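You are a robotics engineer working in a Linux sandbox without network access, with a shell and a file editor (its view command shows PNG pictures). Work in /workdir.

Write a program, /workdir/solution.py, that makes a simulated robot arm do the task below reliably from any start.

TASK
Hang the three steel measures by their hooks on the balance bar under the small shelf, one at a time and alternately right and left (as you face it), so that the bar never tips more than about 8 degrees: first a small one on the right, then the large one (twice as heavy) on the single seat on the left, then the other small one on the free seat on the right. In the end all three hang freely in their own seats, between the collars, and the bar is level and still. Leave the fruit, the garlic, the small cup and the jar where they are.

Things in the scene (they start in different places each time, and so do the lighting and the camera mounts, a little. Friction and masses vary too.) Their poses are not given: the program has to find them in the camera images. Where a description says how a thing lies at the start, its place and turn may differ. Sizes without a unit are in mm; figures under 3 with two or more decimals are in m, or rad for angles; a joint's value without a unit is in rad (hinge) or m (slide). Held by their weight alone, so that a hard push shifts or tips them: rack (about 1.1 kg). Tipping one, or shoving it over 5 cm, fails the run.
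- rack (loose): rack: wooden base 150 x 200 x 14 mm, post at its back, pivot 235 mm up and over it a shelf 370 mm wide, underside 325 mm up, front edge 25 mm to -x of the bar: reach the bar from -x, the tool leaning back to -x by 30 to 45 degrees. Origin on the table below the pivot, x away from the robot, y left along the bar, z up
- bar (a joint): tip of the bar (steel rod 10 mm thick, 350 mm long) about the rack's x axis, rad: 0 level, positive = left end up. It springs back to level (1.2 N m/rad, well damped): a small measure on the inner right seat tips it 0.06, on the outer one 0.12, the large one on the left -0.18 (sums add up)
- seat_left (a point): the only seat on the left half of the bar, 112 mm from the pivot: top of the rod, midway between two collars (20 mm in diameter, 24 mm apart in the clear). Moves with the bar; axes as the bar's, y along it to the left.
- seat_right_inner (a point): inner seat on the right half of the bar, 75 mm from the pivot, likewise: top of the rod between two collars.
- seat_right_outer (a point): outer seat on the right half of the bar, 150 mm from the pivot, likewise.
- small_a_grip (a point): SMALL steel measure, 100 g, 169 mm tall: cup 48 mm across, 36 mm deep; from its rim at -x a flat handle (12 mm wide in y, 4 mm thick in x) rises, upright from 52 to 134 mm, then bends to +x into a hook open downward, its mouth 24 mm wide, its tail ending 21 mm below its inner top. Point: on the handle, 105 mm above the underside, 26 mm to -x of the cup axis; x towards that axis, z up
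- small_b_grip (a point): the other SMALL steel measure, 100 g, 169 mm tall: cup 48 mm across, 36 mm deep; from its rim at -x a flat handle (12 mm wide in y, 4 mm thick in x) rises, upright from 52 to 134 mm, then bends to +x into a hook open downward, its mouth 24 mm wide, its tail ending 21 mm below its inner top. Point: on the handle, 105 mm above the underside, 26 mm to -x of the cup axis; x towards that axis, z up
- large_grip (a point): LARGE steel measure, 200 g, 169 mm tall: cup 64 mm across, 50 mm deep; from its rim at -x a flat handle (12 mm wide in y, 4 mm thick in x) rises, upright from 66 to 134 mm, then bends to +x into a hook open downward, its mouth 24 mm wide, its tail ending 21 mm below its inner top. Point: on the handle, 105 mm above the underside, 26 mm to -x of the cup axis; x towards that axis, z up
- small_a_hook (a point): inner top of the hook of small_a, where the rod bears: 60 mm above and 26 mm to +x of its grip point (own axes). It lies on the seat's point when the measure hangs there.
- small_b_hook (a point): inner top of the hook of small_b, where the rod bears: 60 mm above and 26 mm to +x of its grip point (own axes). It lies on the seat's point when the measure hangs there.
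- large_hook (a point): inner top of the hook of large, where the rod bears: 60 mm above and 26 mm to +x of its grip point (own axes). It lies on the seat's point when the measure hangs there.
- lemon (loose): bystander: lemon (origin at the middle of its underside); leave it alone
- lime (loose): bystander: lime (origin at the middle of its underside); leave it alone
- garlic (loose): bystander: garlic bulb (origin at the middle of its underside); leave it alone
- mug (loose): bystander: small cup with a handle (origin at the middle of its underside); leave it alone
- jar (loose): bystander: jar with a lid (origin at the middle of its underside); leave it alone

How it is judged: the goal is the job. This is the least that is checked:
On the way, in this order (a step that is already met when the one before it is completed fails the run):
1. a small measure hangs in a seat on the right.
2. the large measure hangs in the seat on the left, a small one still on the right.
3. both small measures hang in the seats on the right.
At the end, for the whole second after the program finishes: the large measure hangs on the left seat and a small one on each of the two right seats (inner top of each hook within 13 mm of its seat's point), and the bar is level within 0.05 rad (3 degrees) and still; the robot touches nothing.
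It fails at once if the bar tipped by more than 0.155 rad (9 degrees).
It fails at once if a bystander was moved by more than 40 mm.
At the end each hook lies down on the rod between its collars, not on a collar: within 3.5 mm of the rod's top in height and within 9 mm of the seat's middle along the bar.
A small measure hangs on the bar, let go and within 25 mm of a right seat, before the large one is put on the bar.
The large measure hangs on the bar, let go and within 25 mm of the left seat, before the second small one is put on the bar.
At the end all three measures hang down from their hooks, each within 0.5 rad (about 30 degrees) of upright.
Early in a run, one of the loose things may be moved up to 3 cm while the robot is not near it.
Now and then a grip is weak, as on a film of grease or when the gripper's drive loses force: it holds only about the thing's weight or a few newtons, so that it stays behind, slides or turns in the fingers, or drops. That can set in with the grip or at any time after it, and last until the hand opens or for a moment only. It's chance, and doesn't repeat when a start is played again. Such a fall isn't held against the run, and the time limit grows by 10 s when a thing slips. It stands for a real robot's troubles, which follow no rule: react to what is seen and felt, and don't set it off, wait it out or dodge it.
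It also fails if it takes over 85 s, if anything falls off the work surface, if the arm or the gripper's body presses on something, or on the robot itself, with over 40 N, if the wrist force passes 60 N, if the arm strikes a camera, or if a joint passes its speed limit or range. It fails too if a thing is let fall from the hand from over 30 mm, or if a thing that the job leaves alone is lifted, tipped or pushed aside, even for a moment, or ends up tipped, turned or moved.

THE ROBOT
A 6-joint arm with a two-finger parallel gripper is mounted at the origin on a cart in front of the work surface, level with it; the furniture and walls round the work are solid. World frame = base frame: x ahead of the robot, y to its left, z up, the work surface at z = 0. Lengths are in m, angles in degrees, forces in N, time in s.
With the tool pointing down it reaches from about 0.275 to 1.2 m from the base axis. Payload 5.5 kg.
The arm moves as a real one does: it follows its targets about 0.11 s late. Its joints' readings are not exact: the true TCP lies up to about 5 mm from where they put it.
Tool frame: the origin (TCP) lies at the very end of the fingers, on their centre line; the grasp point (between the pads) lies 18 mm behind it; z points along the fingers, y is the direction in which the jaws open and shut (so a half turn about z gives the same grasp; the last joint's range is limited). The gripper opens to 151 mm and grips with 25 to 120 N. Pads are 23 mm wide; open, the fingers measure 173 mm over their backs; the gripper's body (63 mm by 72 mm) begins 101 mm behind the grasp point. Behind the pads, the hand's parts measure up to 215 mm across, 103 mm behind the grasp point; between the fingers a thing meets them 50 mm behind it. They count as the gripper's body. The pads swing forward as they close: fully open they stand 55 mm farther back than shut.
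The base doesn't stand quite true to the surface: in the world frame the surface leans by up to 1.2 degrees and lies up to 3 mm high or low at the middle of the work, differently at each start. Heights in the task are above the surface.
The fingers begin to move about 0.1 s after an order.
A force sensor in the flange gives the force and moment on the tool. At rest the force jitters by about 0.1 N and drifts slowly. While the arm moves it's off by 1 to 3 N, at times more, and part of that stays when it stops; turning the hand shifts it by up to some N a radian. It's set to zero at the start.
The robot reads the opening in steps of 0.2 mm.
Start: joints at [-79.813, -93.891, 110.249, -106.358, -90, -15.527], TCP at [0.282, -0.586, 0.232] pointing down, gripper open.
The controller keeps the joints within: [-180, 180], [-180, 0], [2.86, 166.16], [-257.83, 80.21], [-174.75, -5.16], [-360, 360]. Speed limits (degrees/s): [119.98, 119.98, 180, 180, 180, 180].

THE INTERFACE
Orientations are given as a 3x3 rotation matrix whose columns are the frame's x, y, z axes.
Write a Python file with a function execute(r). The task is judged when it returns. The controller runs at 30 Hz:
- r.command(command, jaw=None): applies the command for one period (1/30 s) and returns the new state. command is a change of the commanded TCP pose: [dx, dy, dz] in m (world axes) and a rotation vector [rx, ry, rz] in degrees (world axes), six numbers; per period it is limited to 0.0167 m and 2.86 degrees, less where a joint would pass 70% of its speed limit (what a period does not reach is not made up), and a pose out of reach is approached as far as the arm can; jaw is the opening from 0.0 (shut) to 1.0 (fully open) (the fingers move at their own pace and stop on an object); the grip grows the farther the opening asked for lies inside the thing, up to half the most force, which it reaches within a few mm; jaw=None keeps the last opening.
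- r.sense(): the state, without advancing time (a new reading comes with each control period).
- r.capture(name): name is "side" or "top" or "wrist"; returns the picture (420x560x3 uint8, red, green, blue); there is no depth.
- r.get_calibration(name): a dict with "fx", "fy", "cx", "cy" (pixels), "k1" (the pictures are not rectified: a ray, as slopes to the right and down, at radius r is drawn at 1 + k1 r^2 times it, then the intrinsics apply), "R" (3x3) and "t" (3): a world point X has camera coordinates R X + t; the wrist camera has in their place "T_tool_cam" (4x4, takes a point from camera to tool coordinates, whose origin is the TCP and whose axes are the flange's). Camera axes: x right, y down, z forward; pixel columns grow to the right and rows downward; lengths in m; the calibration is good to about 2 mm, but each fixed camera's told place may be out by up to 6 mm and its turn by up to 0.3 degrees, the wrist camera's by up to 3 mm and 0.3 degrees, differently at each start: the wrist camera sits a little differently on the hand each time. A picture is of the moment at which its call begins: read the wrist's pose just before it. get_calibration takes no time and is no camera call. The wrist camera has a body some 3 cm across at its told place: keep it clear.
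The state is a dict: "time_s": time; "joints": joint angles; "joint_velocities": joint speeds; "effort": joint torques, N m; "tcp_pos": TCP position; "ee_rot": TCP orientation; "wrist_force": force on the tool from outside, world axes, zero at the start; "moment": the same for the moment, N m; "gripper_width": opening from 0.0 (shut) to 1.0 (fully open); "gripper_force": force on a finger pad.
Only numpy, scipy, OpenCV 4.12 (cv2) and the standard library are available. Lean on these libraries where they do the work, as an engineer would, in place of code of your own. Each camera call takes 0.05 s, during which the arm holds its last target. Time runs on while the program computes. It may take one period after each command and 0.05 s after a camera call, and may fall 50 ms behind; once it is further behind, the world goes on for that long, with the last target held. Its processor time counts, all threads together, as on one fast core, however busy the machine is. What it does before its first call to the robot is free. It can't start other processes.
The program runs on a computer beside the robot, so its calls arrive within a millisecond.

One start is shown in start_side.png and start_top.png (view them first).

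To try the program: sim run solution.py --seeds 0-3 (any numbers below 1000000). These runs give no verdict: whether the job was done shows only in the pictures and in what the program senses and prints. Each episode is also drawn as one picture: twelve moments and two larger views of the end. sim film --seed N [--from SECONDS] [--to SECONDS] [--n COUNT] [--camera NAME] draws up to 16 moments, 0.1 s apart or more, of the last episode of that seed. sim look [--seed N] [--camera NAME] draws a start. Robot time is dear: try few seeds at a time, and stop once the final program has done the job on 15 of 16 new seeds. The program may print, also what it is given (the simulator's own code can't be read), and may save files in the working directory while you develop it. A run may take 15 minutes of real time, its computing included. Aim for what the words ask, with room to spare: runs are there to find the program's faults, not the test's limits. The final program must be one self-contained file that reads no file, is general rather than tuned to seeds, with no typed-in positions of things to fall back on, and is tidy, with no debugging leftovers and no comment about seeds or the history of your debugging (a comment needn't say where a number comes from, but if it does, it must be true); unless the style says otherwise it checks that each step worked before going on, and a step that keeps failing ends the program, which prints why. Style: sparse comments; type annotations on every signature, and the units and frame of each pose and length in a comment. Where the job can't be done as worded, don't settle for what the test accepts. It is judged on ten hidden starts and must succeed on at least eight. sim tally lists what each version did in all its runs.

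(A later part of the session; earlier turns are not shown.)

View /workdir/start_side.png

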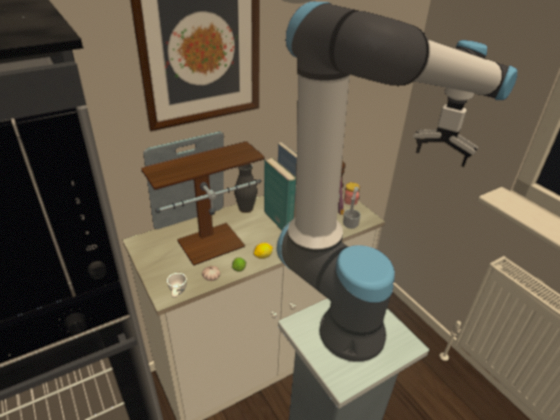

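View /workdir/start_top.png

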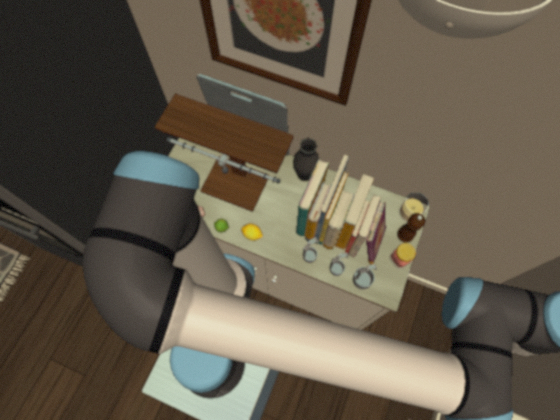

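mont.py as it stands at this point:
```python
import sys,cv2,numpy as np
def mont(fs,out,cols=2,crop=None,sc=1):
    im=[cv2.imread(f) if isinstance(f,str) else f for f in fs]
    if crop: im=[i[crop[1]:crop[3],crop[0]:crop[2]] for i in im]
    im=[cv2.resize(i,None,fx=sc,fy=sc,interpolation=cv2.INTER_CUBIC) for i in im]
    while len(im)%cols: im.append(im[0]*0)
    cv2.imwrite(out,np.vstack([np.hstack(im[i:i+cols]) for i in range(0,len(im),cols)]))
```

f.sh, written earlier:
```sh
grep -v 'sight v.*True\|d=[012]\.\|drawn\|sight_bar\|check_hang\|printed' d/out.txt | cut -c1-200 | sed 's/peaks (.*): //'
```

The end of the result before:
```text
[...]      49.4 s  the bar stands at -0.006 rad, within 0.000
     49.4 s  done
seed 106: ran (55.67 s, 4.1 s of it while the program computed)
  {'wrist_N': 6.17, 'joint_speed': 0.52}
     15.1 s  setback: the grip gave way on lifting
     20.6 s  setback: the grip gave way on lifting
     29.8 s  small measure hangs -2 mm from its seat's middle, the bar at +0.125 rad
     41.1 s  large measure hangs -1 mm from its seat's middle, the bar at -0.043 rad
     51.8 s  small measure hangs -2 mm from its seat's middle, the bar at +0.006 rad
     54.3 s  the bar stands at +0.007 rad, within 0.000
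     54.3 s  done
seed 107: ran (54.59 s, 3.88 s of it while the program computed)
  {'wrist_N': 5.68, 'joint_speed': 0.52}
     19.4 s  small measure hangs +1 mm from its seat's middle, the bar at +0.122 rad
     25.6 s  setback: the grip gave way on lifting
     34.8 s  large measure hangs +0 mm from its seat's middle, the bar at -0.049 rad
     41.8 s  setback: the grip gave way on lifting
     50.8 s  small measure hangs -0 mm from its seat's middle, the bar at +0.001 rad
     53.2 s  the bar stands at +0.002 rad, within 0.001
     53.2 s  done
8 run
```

```bash
cd /workdir; python3 - <<'E'
import pickle,glob,numpy as np
from mont import *
for f in glob.glob('d/log_*.pk'):
    F=np.array([s['gripper_force'] for s,c,h in pickle.load(open(f,'rb'))['st'] if h])
    print(len(F),(F<50).sum(),((F>=50)&(F<58)).sum(),end=' | ')
fs=[sorted(glob.glob(f'pics/film_*_{s}.png'))[-1] for s in range(100,108)]
mont([cv2.imread(f)[675:] for f in fs],'d/m.png',2,None,.8)
E
sim run dev.py --seeds 102,106 > d/out.txt; grep 'seed\|setback\|WEAK\|done\|stopped\|d=[3-9]\.\|d=[0-9][0-9]' d/out.txt
```

View /workdir/d/m.png

```text
297 3 1 | 594 24 0 | 479 7 0 | 442 38 1 | 413 15 0 | 483 0 0 | 487 0 0 | 581 30 0 | 416 0 0 | 229 15 0 | 475 3 0 | 35 33 0 | 440 0 0 | 285 0 0 | 492 33 0 | 523 83 0 | 493 28 0 | 460 0 0 | 103 0 0 | 452 0 0 | 481 28 0 | seed 102: ran (45.87 s, 3.82 s of it while the program computed)
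     37.0 s    [sight_held v26] 0.83 d=9.9 grip [ -1.1  -0.2 -13.5] lean 29.1/27 F 63 w 8.9
     38.7 s    [sight_held v27] 0.83 d=9.6 grip [ -1.   -0.3 -13.7] lean 29.0/34 F 63 w 8.9
     44.5 s  done
    WEAK 36.4:20 36.5:9 36.5:6
seed 106: ran (44.18 s, 3.97 s of it while the program computed)
     42.8 s  done
seed 102 drawn, picture: /workdir/pics/film_52_102.png
seed 106 drawn, picture: /workdir/pics/film_52_106.png
```

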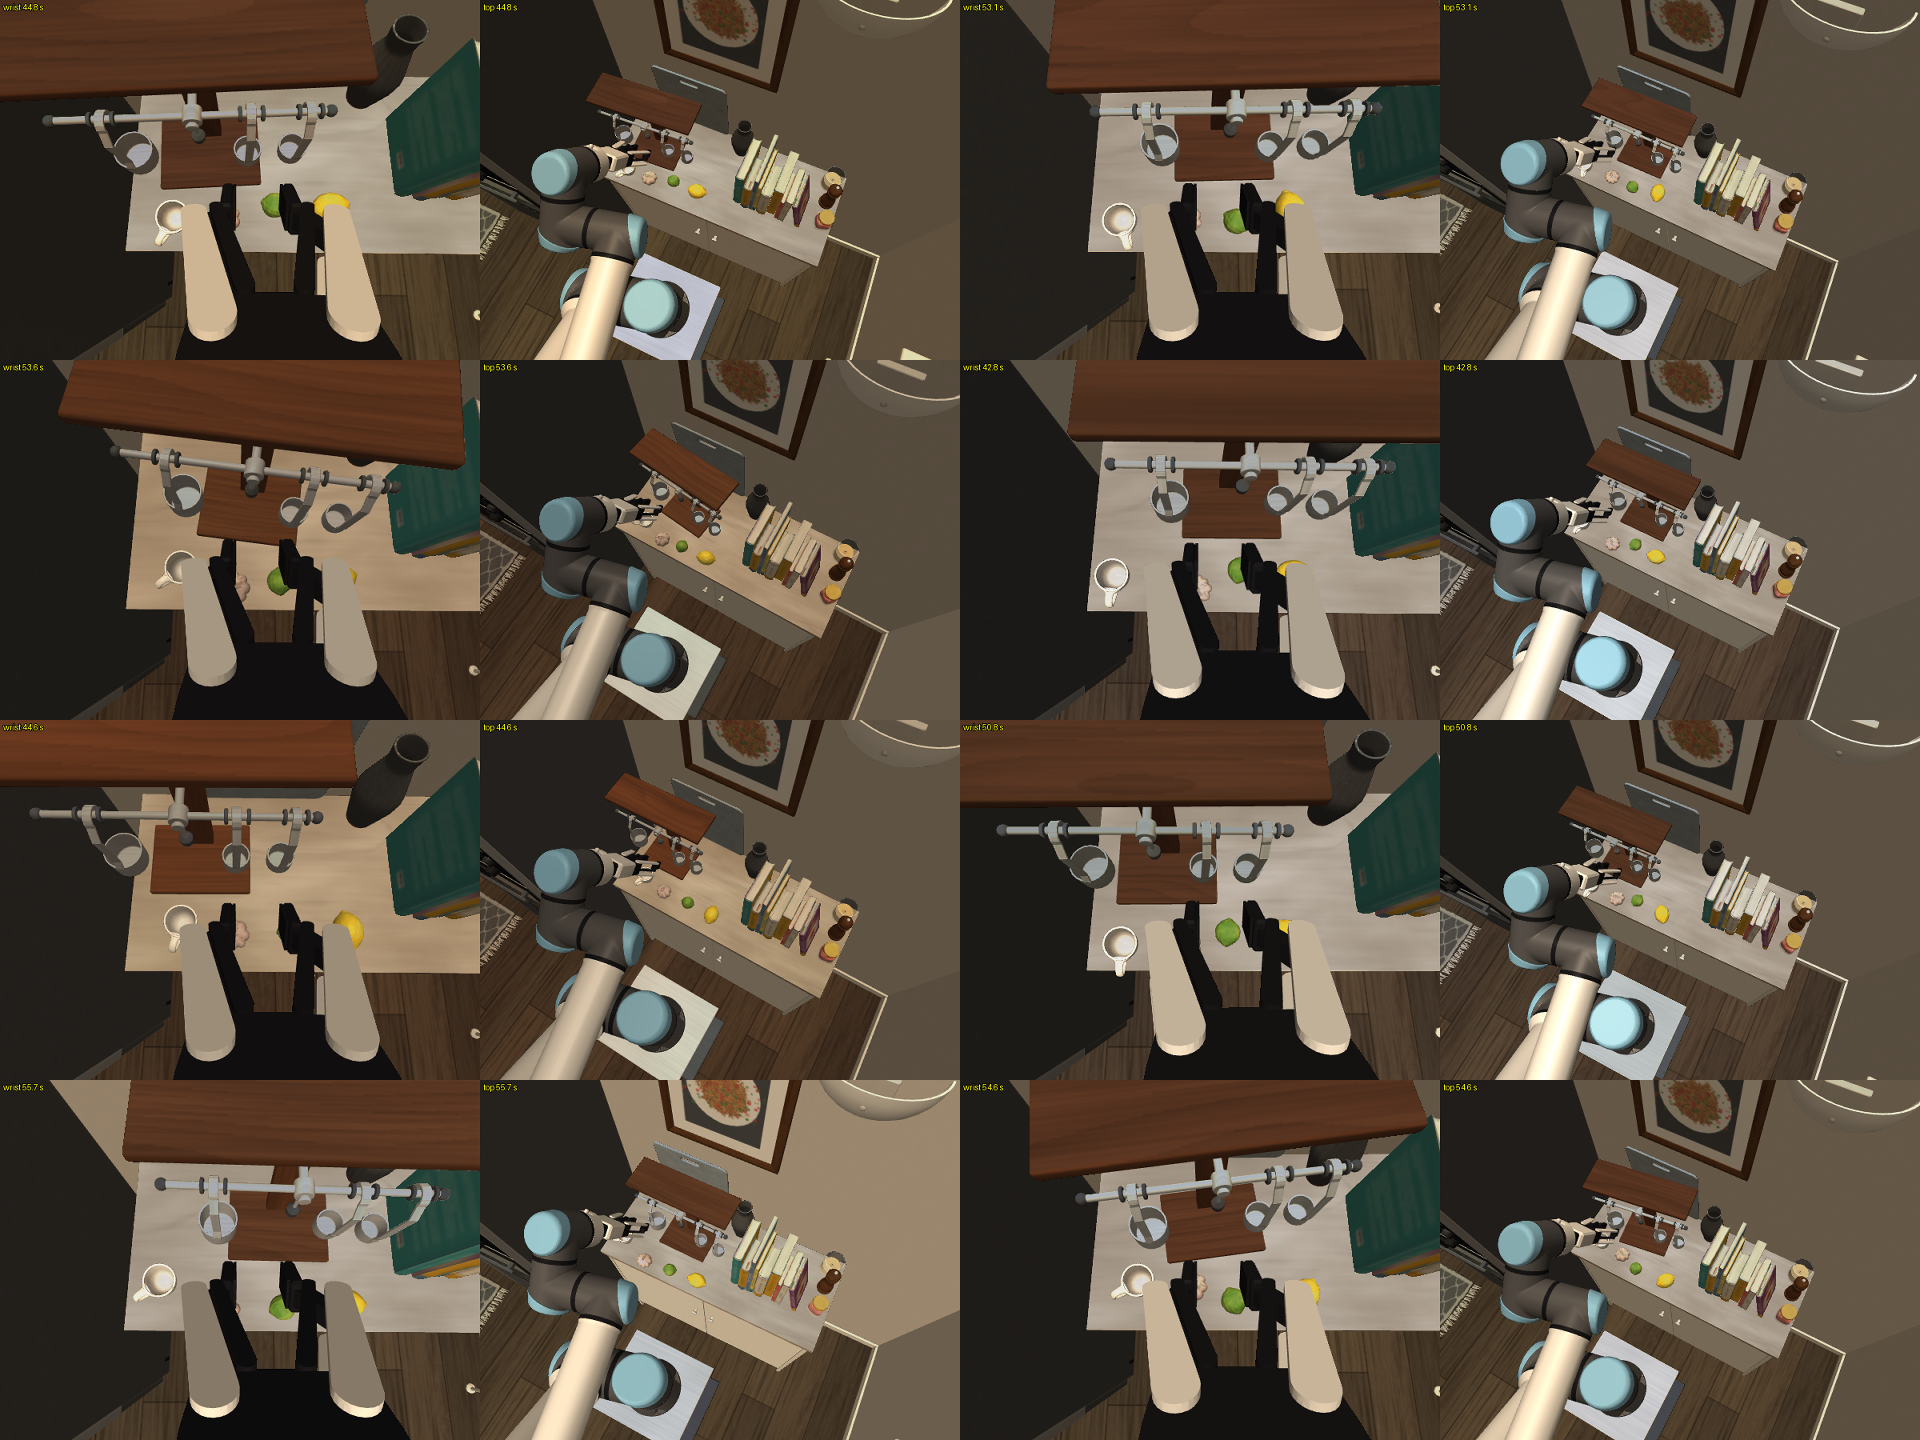

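```bash
cd /workdir; sim run solution.py --seeds 108-115 > d/out.txt; sh f.sh; python3 - <<'E'
import pickle,glob,numpy as np,os
from mont import *
fs=[sorted(glob.glob(f'pics/film_*_{s}.png'))[-1] for s in range(108,116)]
mont([cv2.imread(f)[675:] for f in fs],'d/m.png',2,None,.8)
ims=[]
for f in sorted(glob.glob('d/log_*.pk'),key=os.path.getmtime)[-2:]+['d/log_208915.pk','d/log_235210.pk','d/log_198124.pk','d/log_210778.pk']:
    V=pickle.load(open(f,'rb'))['views'];a,b=[cv2.cvtColor(V[i]['im'],cv2.COLOR_RGB2GRAY) for i in (5,-1)];ims.append(np.dstack([a,a,b])[:340])
mont(ims,'d/m2.png',3)
E
```

View /workdir/d/m.png

View /workdir/d/m2.png

```text
seed 108: ran (45.93 s, 3.99 s of it while the program computed)
  {'wrist_N': 6.36, 'joint_speed': 0.52}
     18.2 s  small measure hangs -1 mm from its seat's middle, the bar at +0.118 rad
     28.5 s  large measure hangs -0 mm from its seat's middle, the bar at -0.050 rad
     42.2 s  small measure hangs -1 mm from its seat's middle, the bar at -0.003 rad
     44.6 s  the bar stands at +0.001 rad, within 0.002
     44.6 s  done
seed 109: ran (44.89 s, 4.39 s of it while the program computed)
  {'wrist_N': 4.27, 'joint_speed': 0.53}
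     18.5 s  small measure hangs -3 mm from its seat's middle, the bar at +0.122 rad
     29.2 s  large measure hangs +0 mm from its seat's middle, the bar at -0.042 rad
     41.3 s  small measure hangs -1 mm from its seat's middle, the bar at +0.008 rad
     43.5 s  the bar stands at +0.005 rad, within 0.000
     43.5 s  done
seed 110: ran (45.83 s, 3.88 s of it while the program computed)
  {'wrist_N': 5.54, 'joint_speed': 0.52}
     19.5 s  small measure hangs -1 mm from its seat's middle, the bar at +0.125 rad
     31.3 s  large measure hangs -1 mm from its seat's middle, the bar at -0.041 rad
     42.1 s  small measure hangs -1 mm from its seat's middle, the bar at +0.013 rad
     44.5 s  the bar stands at +0.013 rad, within 0.000
     44.5 s  done
seed 111: ran (44.07 s, 3.6 s of it while the program computed)
  {'wrist_N': 5.29, 'joint_speed': 0.53}
     18.5 s  small measure hangs -1 mm from its seat's middle, the bar at +0.123 rad
     28.9 s  large measure hangs -1 mm from its seat's middle, the bar at -0.056 rad
     40.3 s  small measure hangs +0 mm from its seat's middle, the bar at -0.010 rad
     42.7 s  the bar stands at -0.008 rad, within 0.001
     42.7 s  done
seed 112: ran (45.96 s, 3.96 s of it while the program computed)
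  {'wrist_N': 4.7, 'joint_speed': 0.53}
     18.4 s  small measure hangs -1 mm from its seat's middle, the bar at +0.118 rad
     31.2 s  large measure hangs +1 mm from its seat's middle, the bar at -0.054 rad
     42.3 s  small measure hangs -2 mm from its seat's middle, the bar at -0.006 rad
     44.6 s  the bar stands at -0.002 rad, within 0.001
     44.6 s  done
seed 113: ran (46.13 s, 4.17 s of it while the program computed)
  {'wrist_N': 4.21, 'joint_speed': 0.53}
     20.9 s  small measure hangs -4 mm from its seat's middle, the bar at +0.124 rad
     30.9 s  large measure hangs -1 mm from its seat's middle, the bar at -0.043 rad
     42.4 s  small measure hangs -1 mm from its seat's middle, the bar at +0.005 rad
     44.8 s  the bar stands at +0.010 rad, within 0.002
     44.8 s  done
seed 114: ran (45.1 s, 3.72 s of it while the program computed)
  {'wrist_N': 6.08, 'joint_speed': 0.52}
     21.1 s  small measure hangs +1 mm from its seat's middle, the bar at +0.113 rad
     30.6 s  large measure hangs +0 mm from its seat's middle, the bar at -0.055 rad
     41.2 s  small measure hangs -1 mm from its seat's middle, the bar at +0.000 rad
     43.8 s  the bar stands at +0.004 rad, within 0.001
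     43.8 s  done
seed 115: ran (45.19 s, 3.74 s of it while the program computed)
  {'wrist_N': 5.59, 'joint_speed': 0.54}
     19.0 s  small measure hangs -0 mm from its seat's middle, the bar at +0.117 rad
     29.6 s  large measure hangs +1 mm from its seat's middle, the bar at -0.058 rad
     41.5 s  small measure hangs -0 mm from its seat's middle, the bar at -0.006 rad
     43.8 s  the bar stands at -0.008 rad, within 0.000
     43.8 s  done
8 run
```

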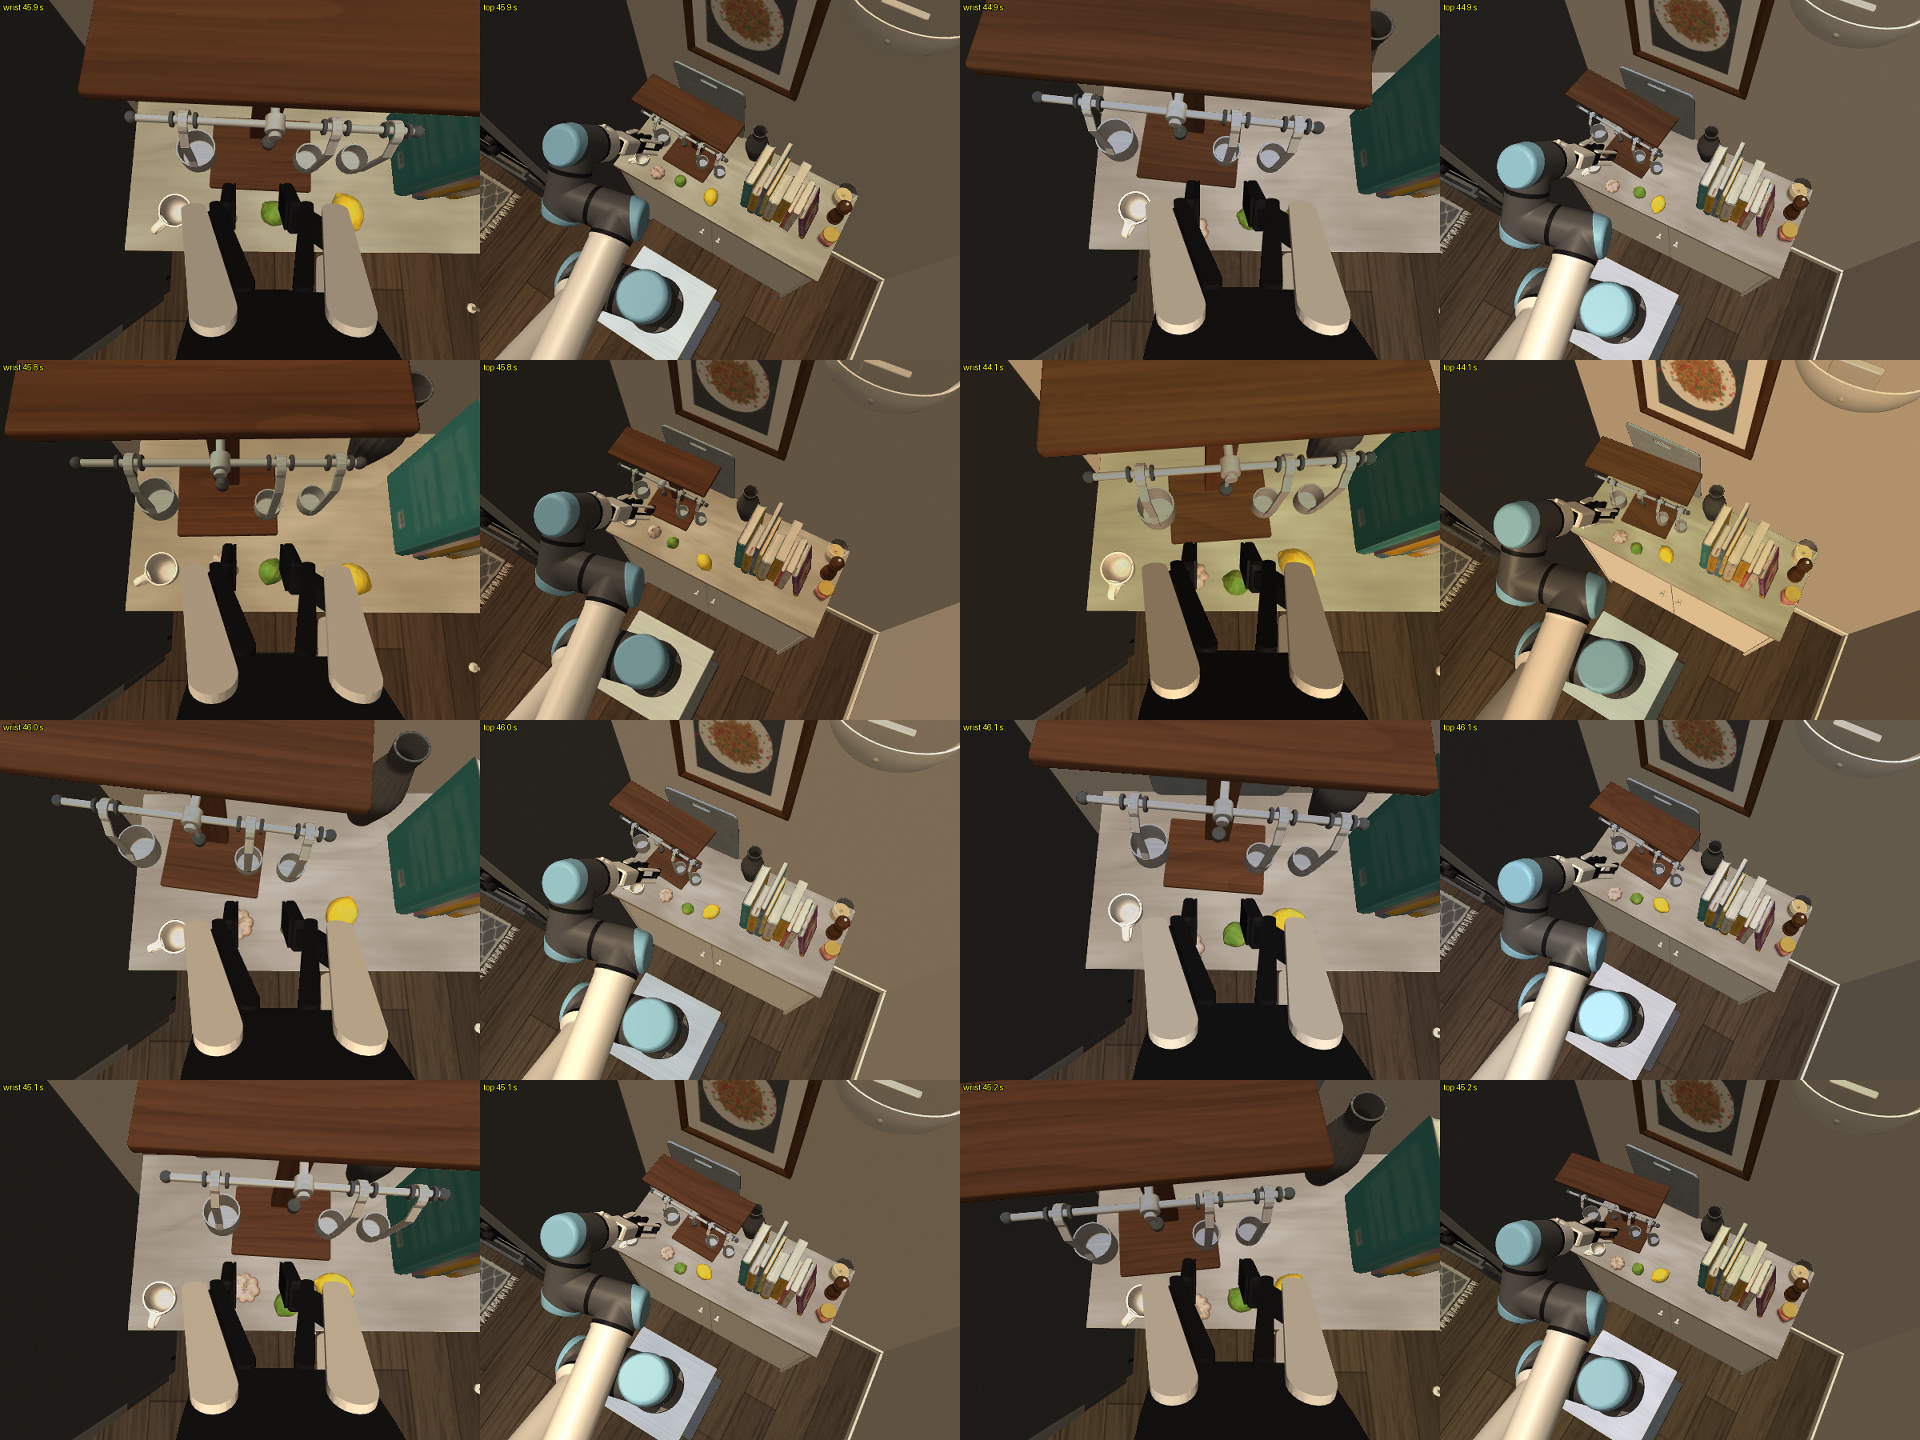

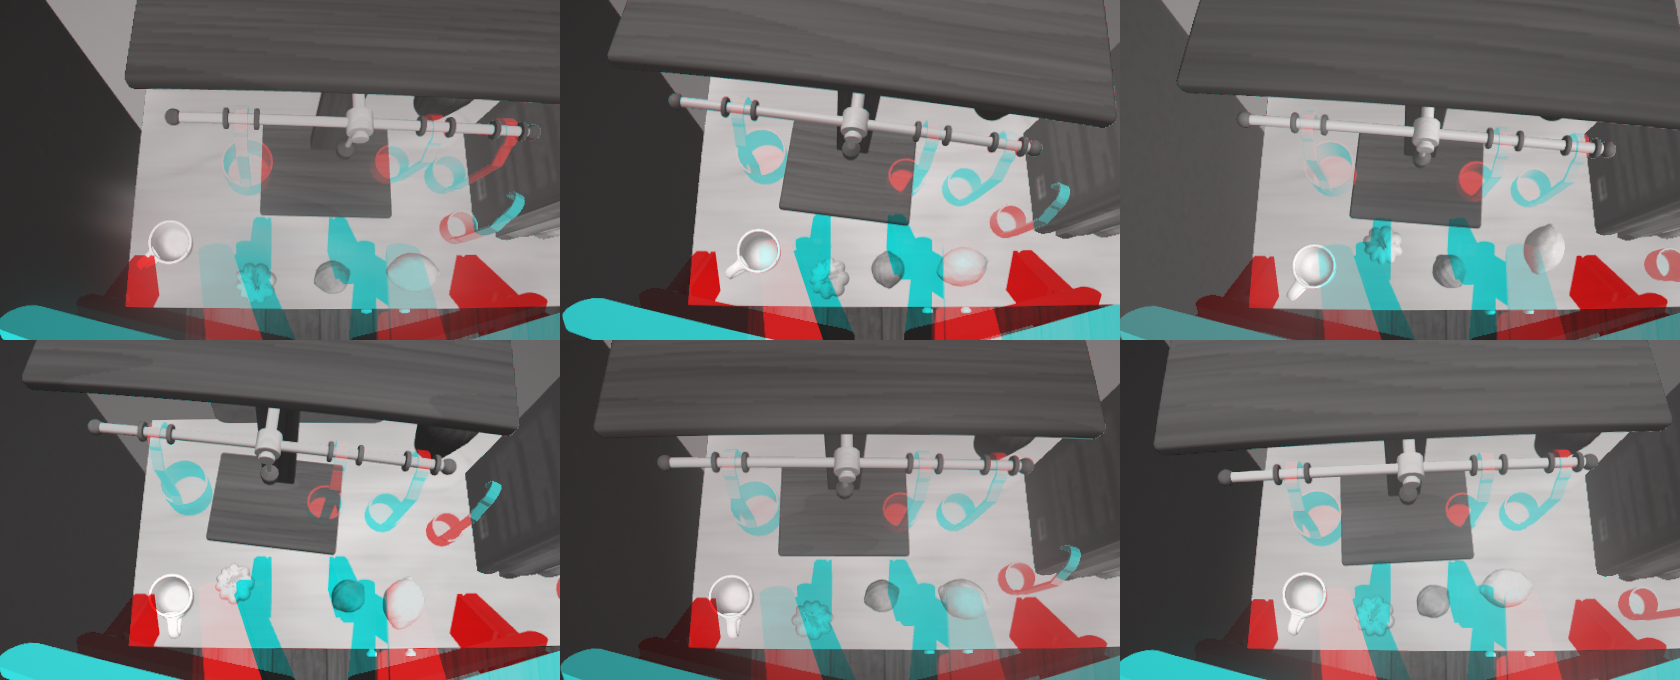

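```bash
cd /workdir; sim tally solution.py; sim tally | tail -25; grep -n -i 'seed\|pickle\|open(\|debug' solution.py; python3 - <<'E'
import ast
t=ast.parse(open('solution.py').read())
print([n.name for n in ast.walk(t) if isinstance(n,ast.FunctionDef) and (n.returns is None or any(a.annotation is None and a.arg!='self' for a in n.args.args))])
E
```

```text
version 1, p0.py: 1 runs, on seeds 0; peak wrist force 0 N, highest fall 0 mm, largest shift of a thing to be left alone 0 mm
version 2, p1.py: 1 runs, on seeds 0; peak wrist force 2 N, highest fall 0 mm, largest shift of a thing to be left alone 0 mm
version 3, p2.py: 6 runs, on seeds 2-7; peak wrist force 2 N, highest fall 0 mm, largest shift of a thing to be left alone 0 mm
version 4, dev.py: 1 runs, on seeds 0; peak wrist force 5 N, highest fall 10 mm, largest shift of a thing to be left alone 0 mm
version 5, dev.py: 6 runs, on seeds 2-7; peak wrist force 6 N, highest fall 0 mm, largest shift of a thing to be left alone 0 mm
version 6, dev.py: 8 runs, on seeds 6-13; peak wrist force 6 N, highest fall 6 mm, largest shift of a thing to be left alone 0 mm
version 7, dev.py: 8 runs, on seeds 14-21; peak wrist force 8 N, highest fall 2 mm, largest shift of a thing to be left alone 0 mm
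version 8, inj.py: 6 runs, on seeds 14-19; peak wrist force 24 N, highest fall 658 mm, largest shift of a thing to be left alone 71 mm
version 9, inj.py: 3 runs, on seeds 15,17,19; peak wrist force 7 N, highest fall 39 mm, largest shift of a thing to be left alone 27 mm
version 10, inj.py: 2 runs, on seeds 15,17; peak wrist force 11 N, highest fall 39 mm, largest shift of a thing to be left alone 23 mm
version 11, solution.py as it stands: 16 runs, on seeds 100-115; peak wrist force 14 N, highest fall 2 mm, largest shift of a thing to be left alone 0 mm
version 12, dev.py: 2 runs, on seeds 102,106; peak wrist force 6 N, highest fall 0 mm, largest shift of a thing to be left alone 0 mm
version 1, p0.py: 1 runs, on seeds 0; peak wrist force 0 N, highest fall 0 mm, largest shift of a thing to be left alone 0 mm
version 2, p1.py: 1 runs, on seeds 0; peak wrist force 2 N, highest fall 0 mm, largest shift of a thing to be left alone 0 mm
version 3, p2.py: 6 runs, on seeds 2-7; peak wrist force 2 N, highest fall 0 mm, largest shift of a thing to be left alone 0 mm
version 4, dev.py: 1 runs, on seeds 0; peak wrist force 5 N, highest fall 10 mm, largest shift of a thing to be left alone 0 mm
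version 5, dev.py: 6 runs, on seeds 2-7; peak wrist force 6 N, highest fall 0 mm, largest shift of a thing to be left alone 0 mm
version 6, dev.py: 8 runs, on seeds 6-13; peak wrist force 6 N, highest fall 6 mm, largest shift of a thing to be left alone 0 mm
version 7, dev.py: 8 runs, on seeds 14-21; peak wrist force 8 N, highest fall 2 mm, largest shift of a thing to be left alone 0 mm
version 8, inj.py: 6 runs, on seeds 14-19; peak wrist force 24 N, highest fall 658 mm, largest shift of a thing to be left alone 71 mm
version 9, inj.py: 3 runs, on seeds 15,17,19; peak wrist force 7 N, highest fall 39 mm, largest shift of a thing to be left alone 27 mm
version 10, inj.py: 2 runs, on seeds 15,17; peak wrist force 11 N, highest fall 39 mm, largest shift of a thing to be left alone 23 mm
version 11, solution.py as it stands: 16 runs, on seeds 100-115; peak wrist force 14 N, highest fall 2 mm, largest shift of a thing to be left alone 0 mm
version 12, dev.py: 2 runs, on seeds 102,106; peak wrist force 6 N, highest fall 0 mm, largest shift of a thing to be left alone 0 mm
[]
```

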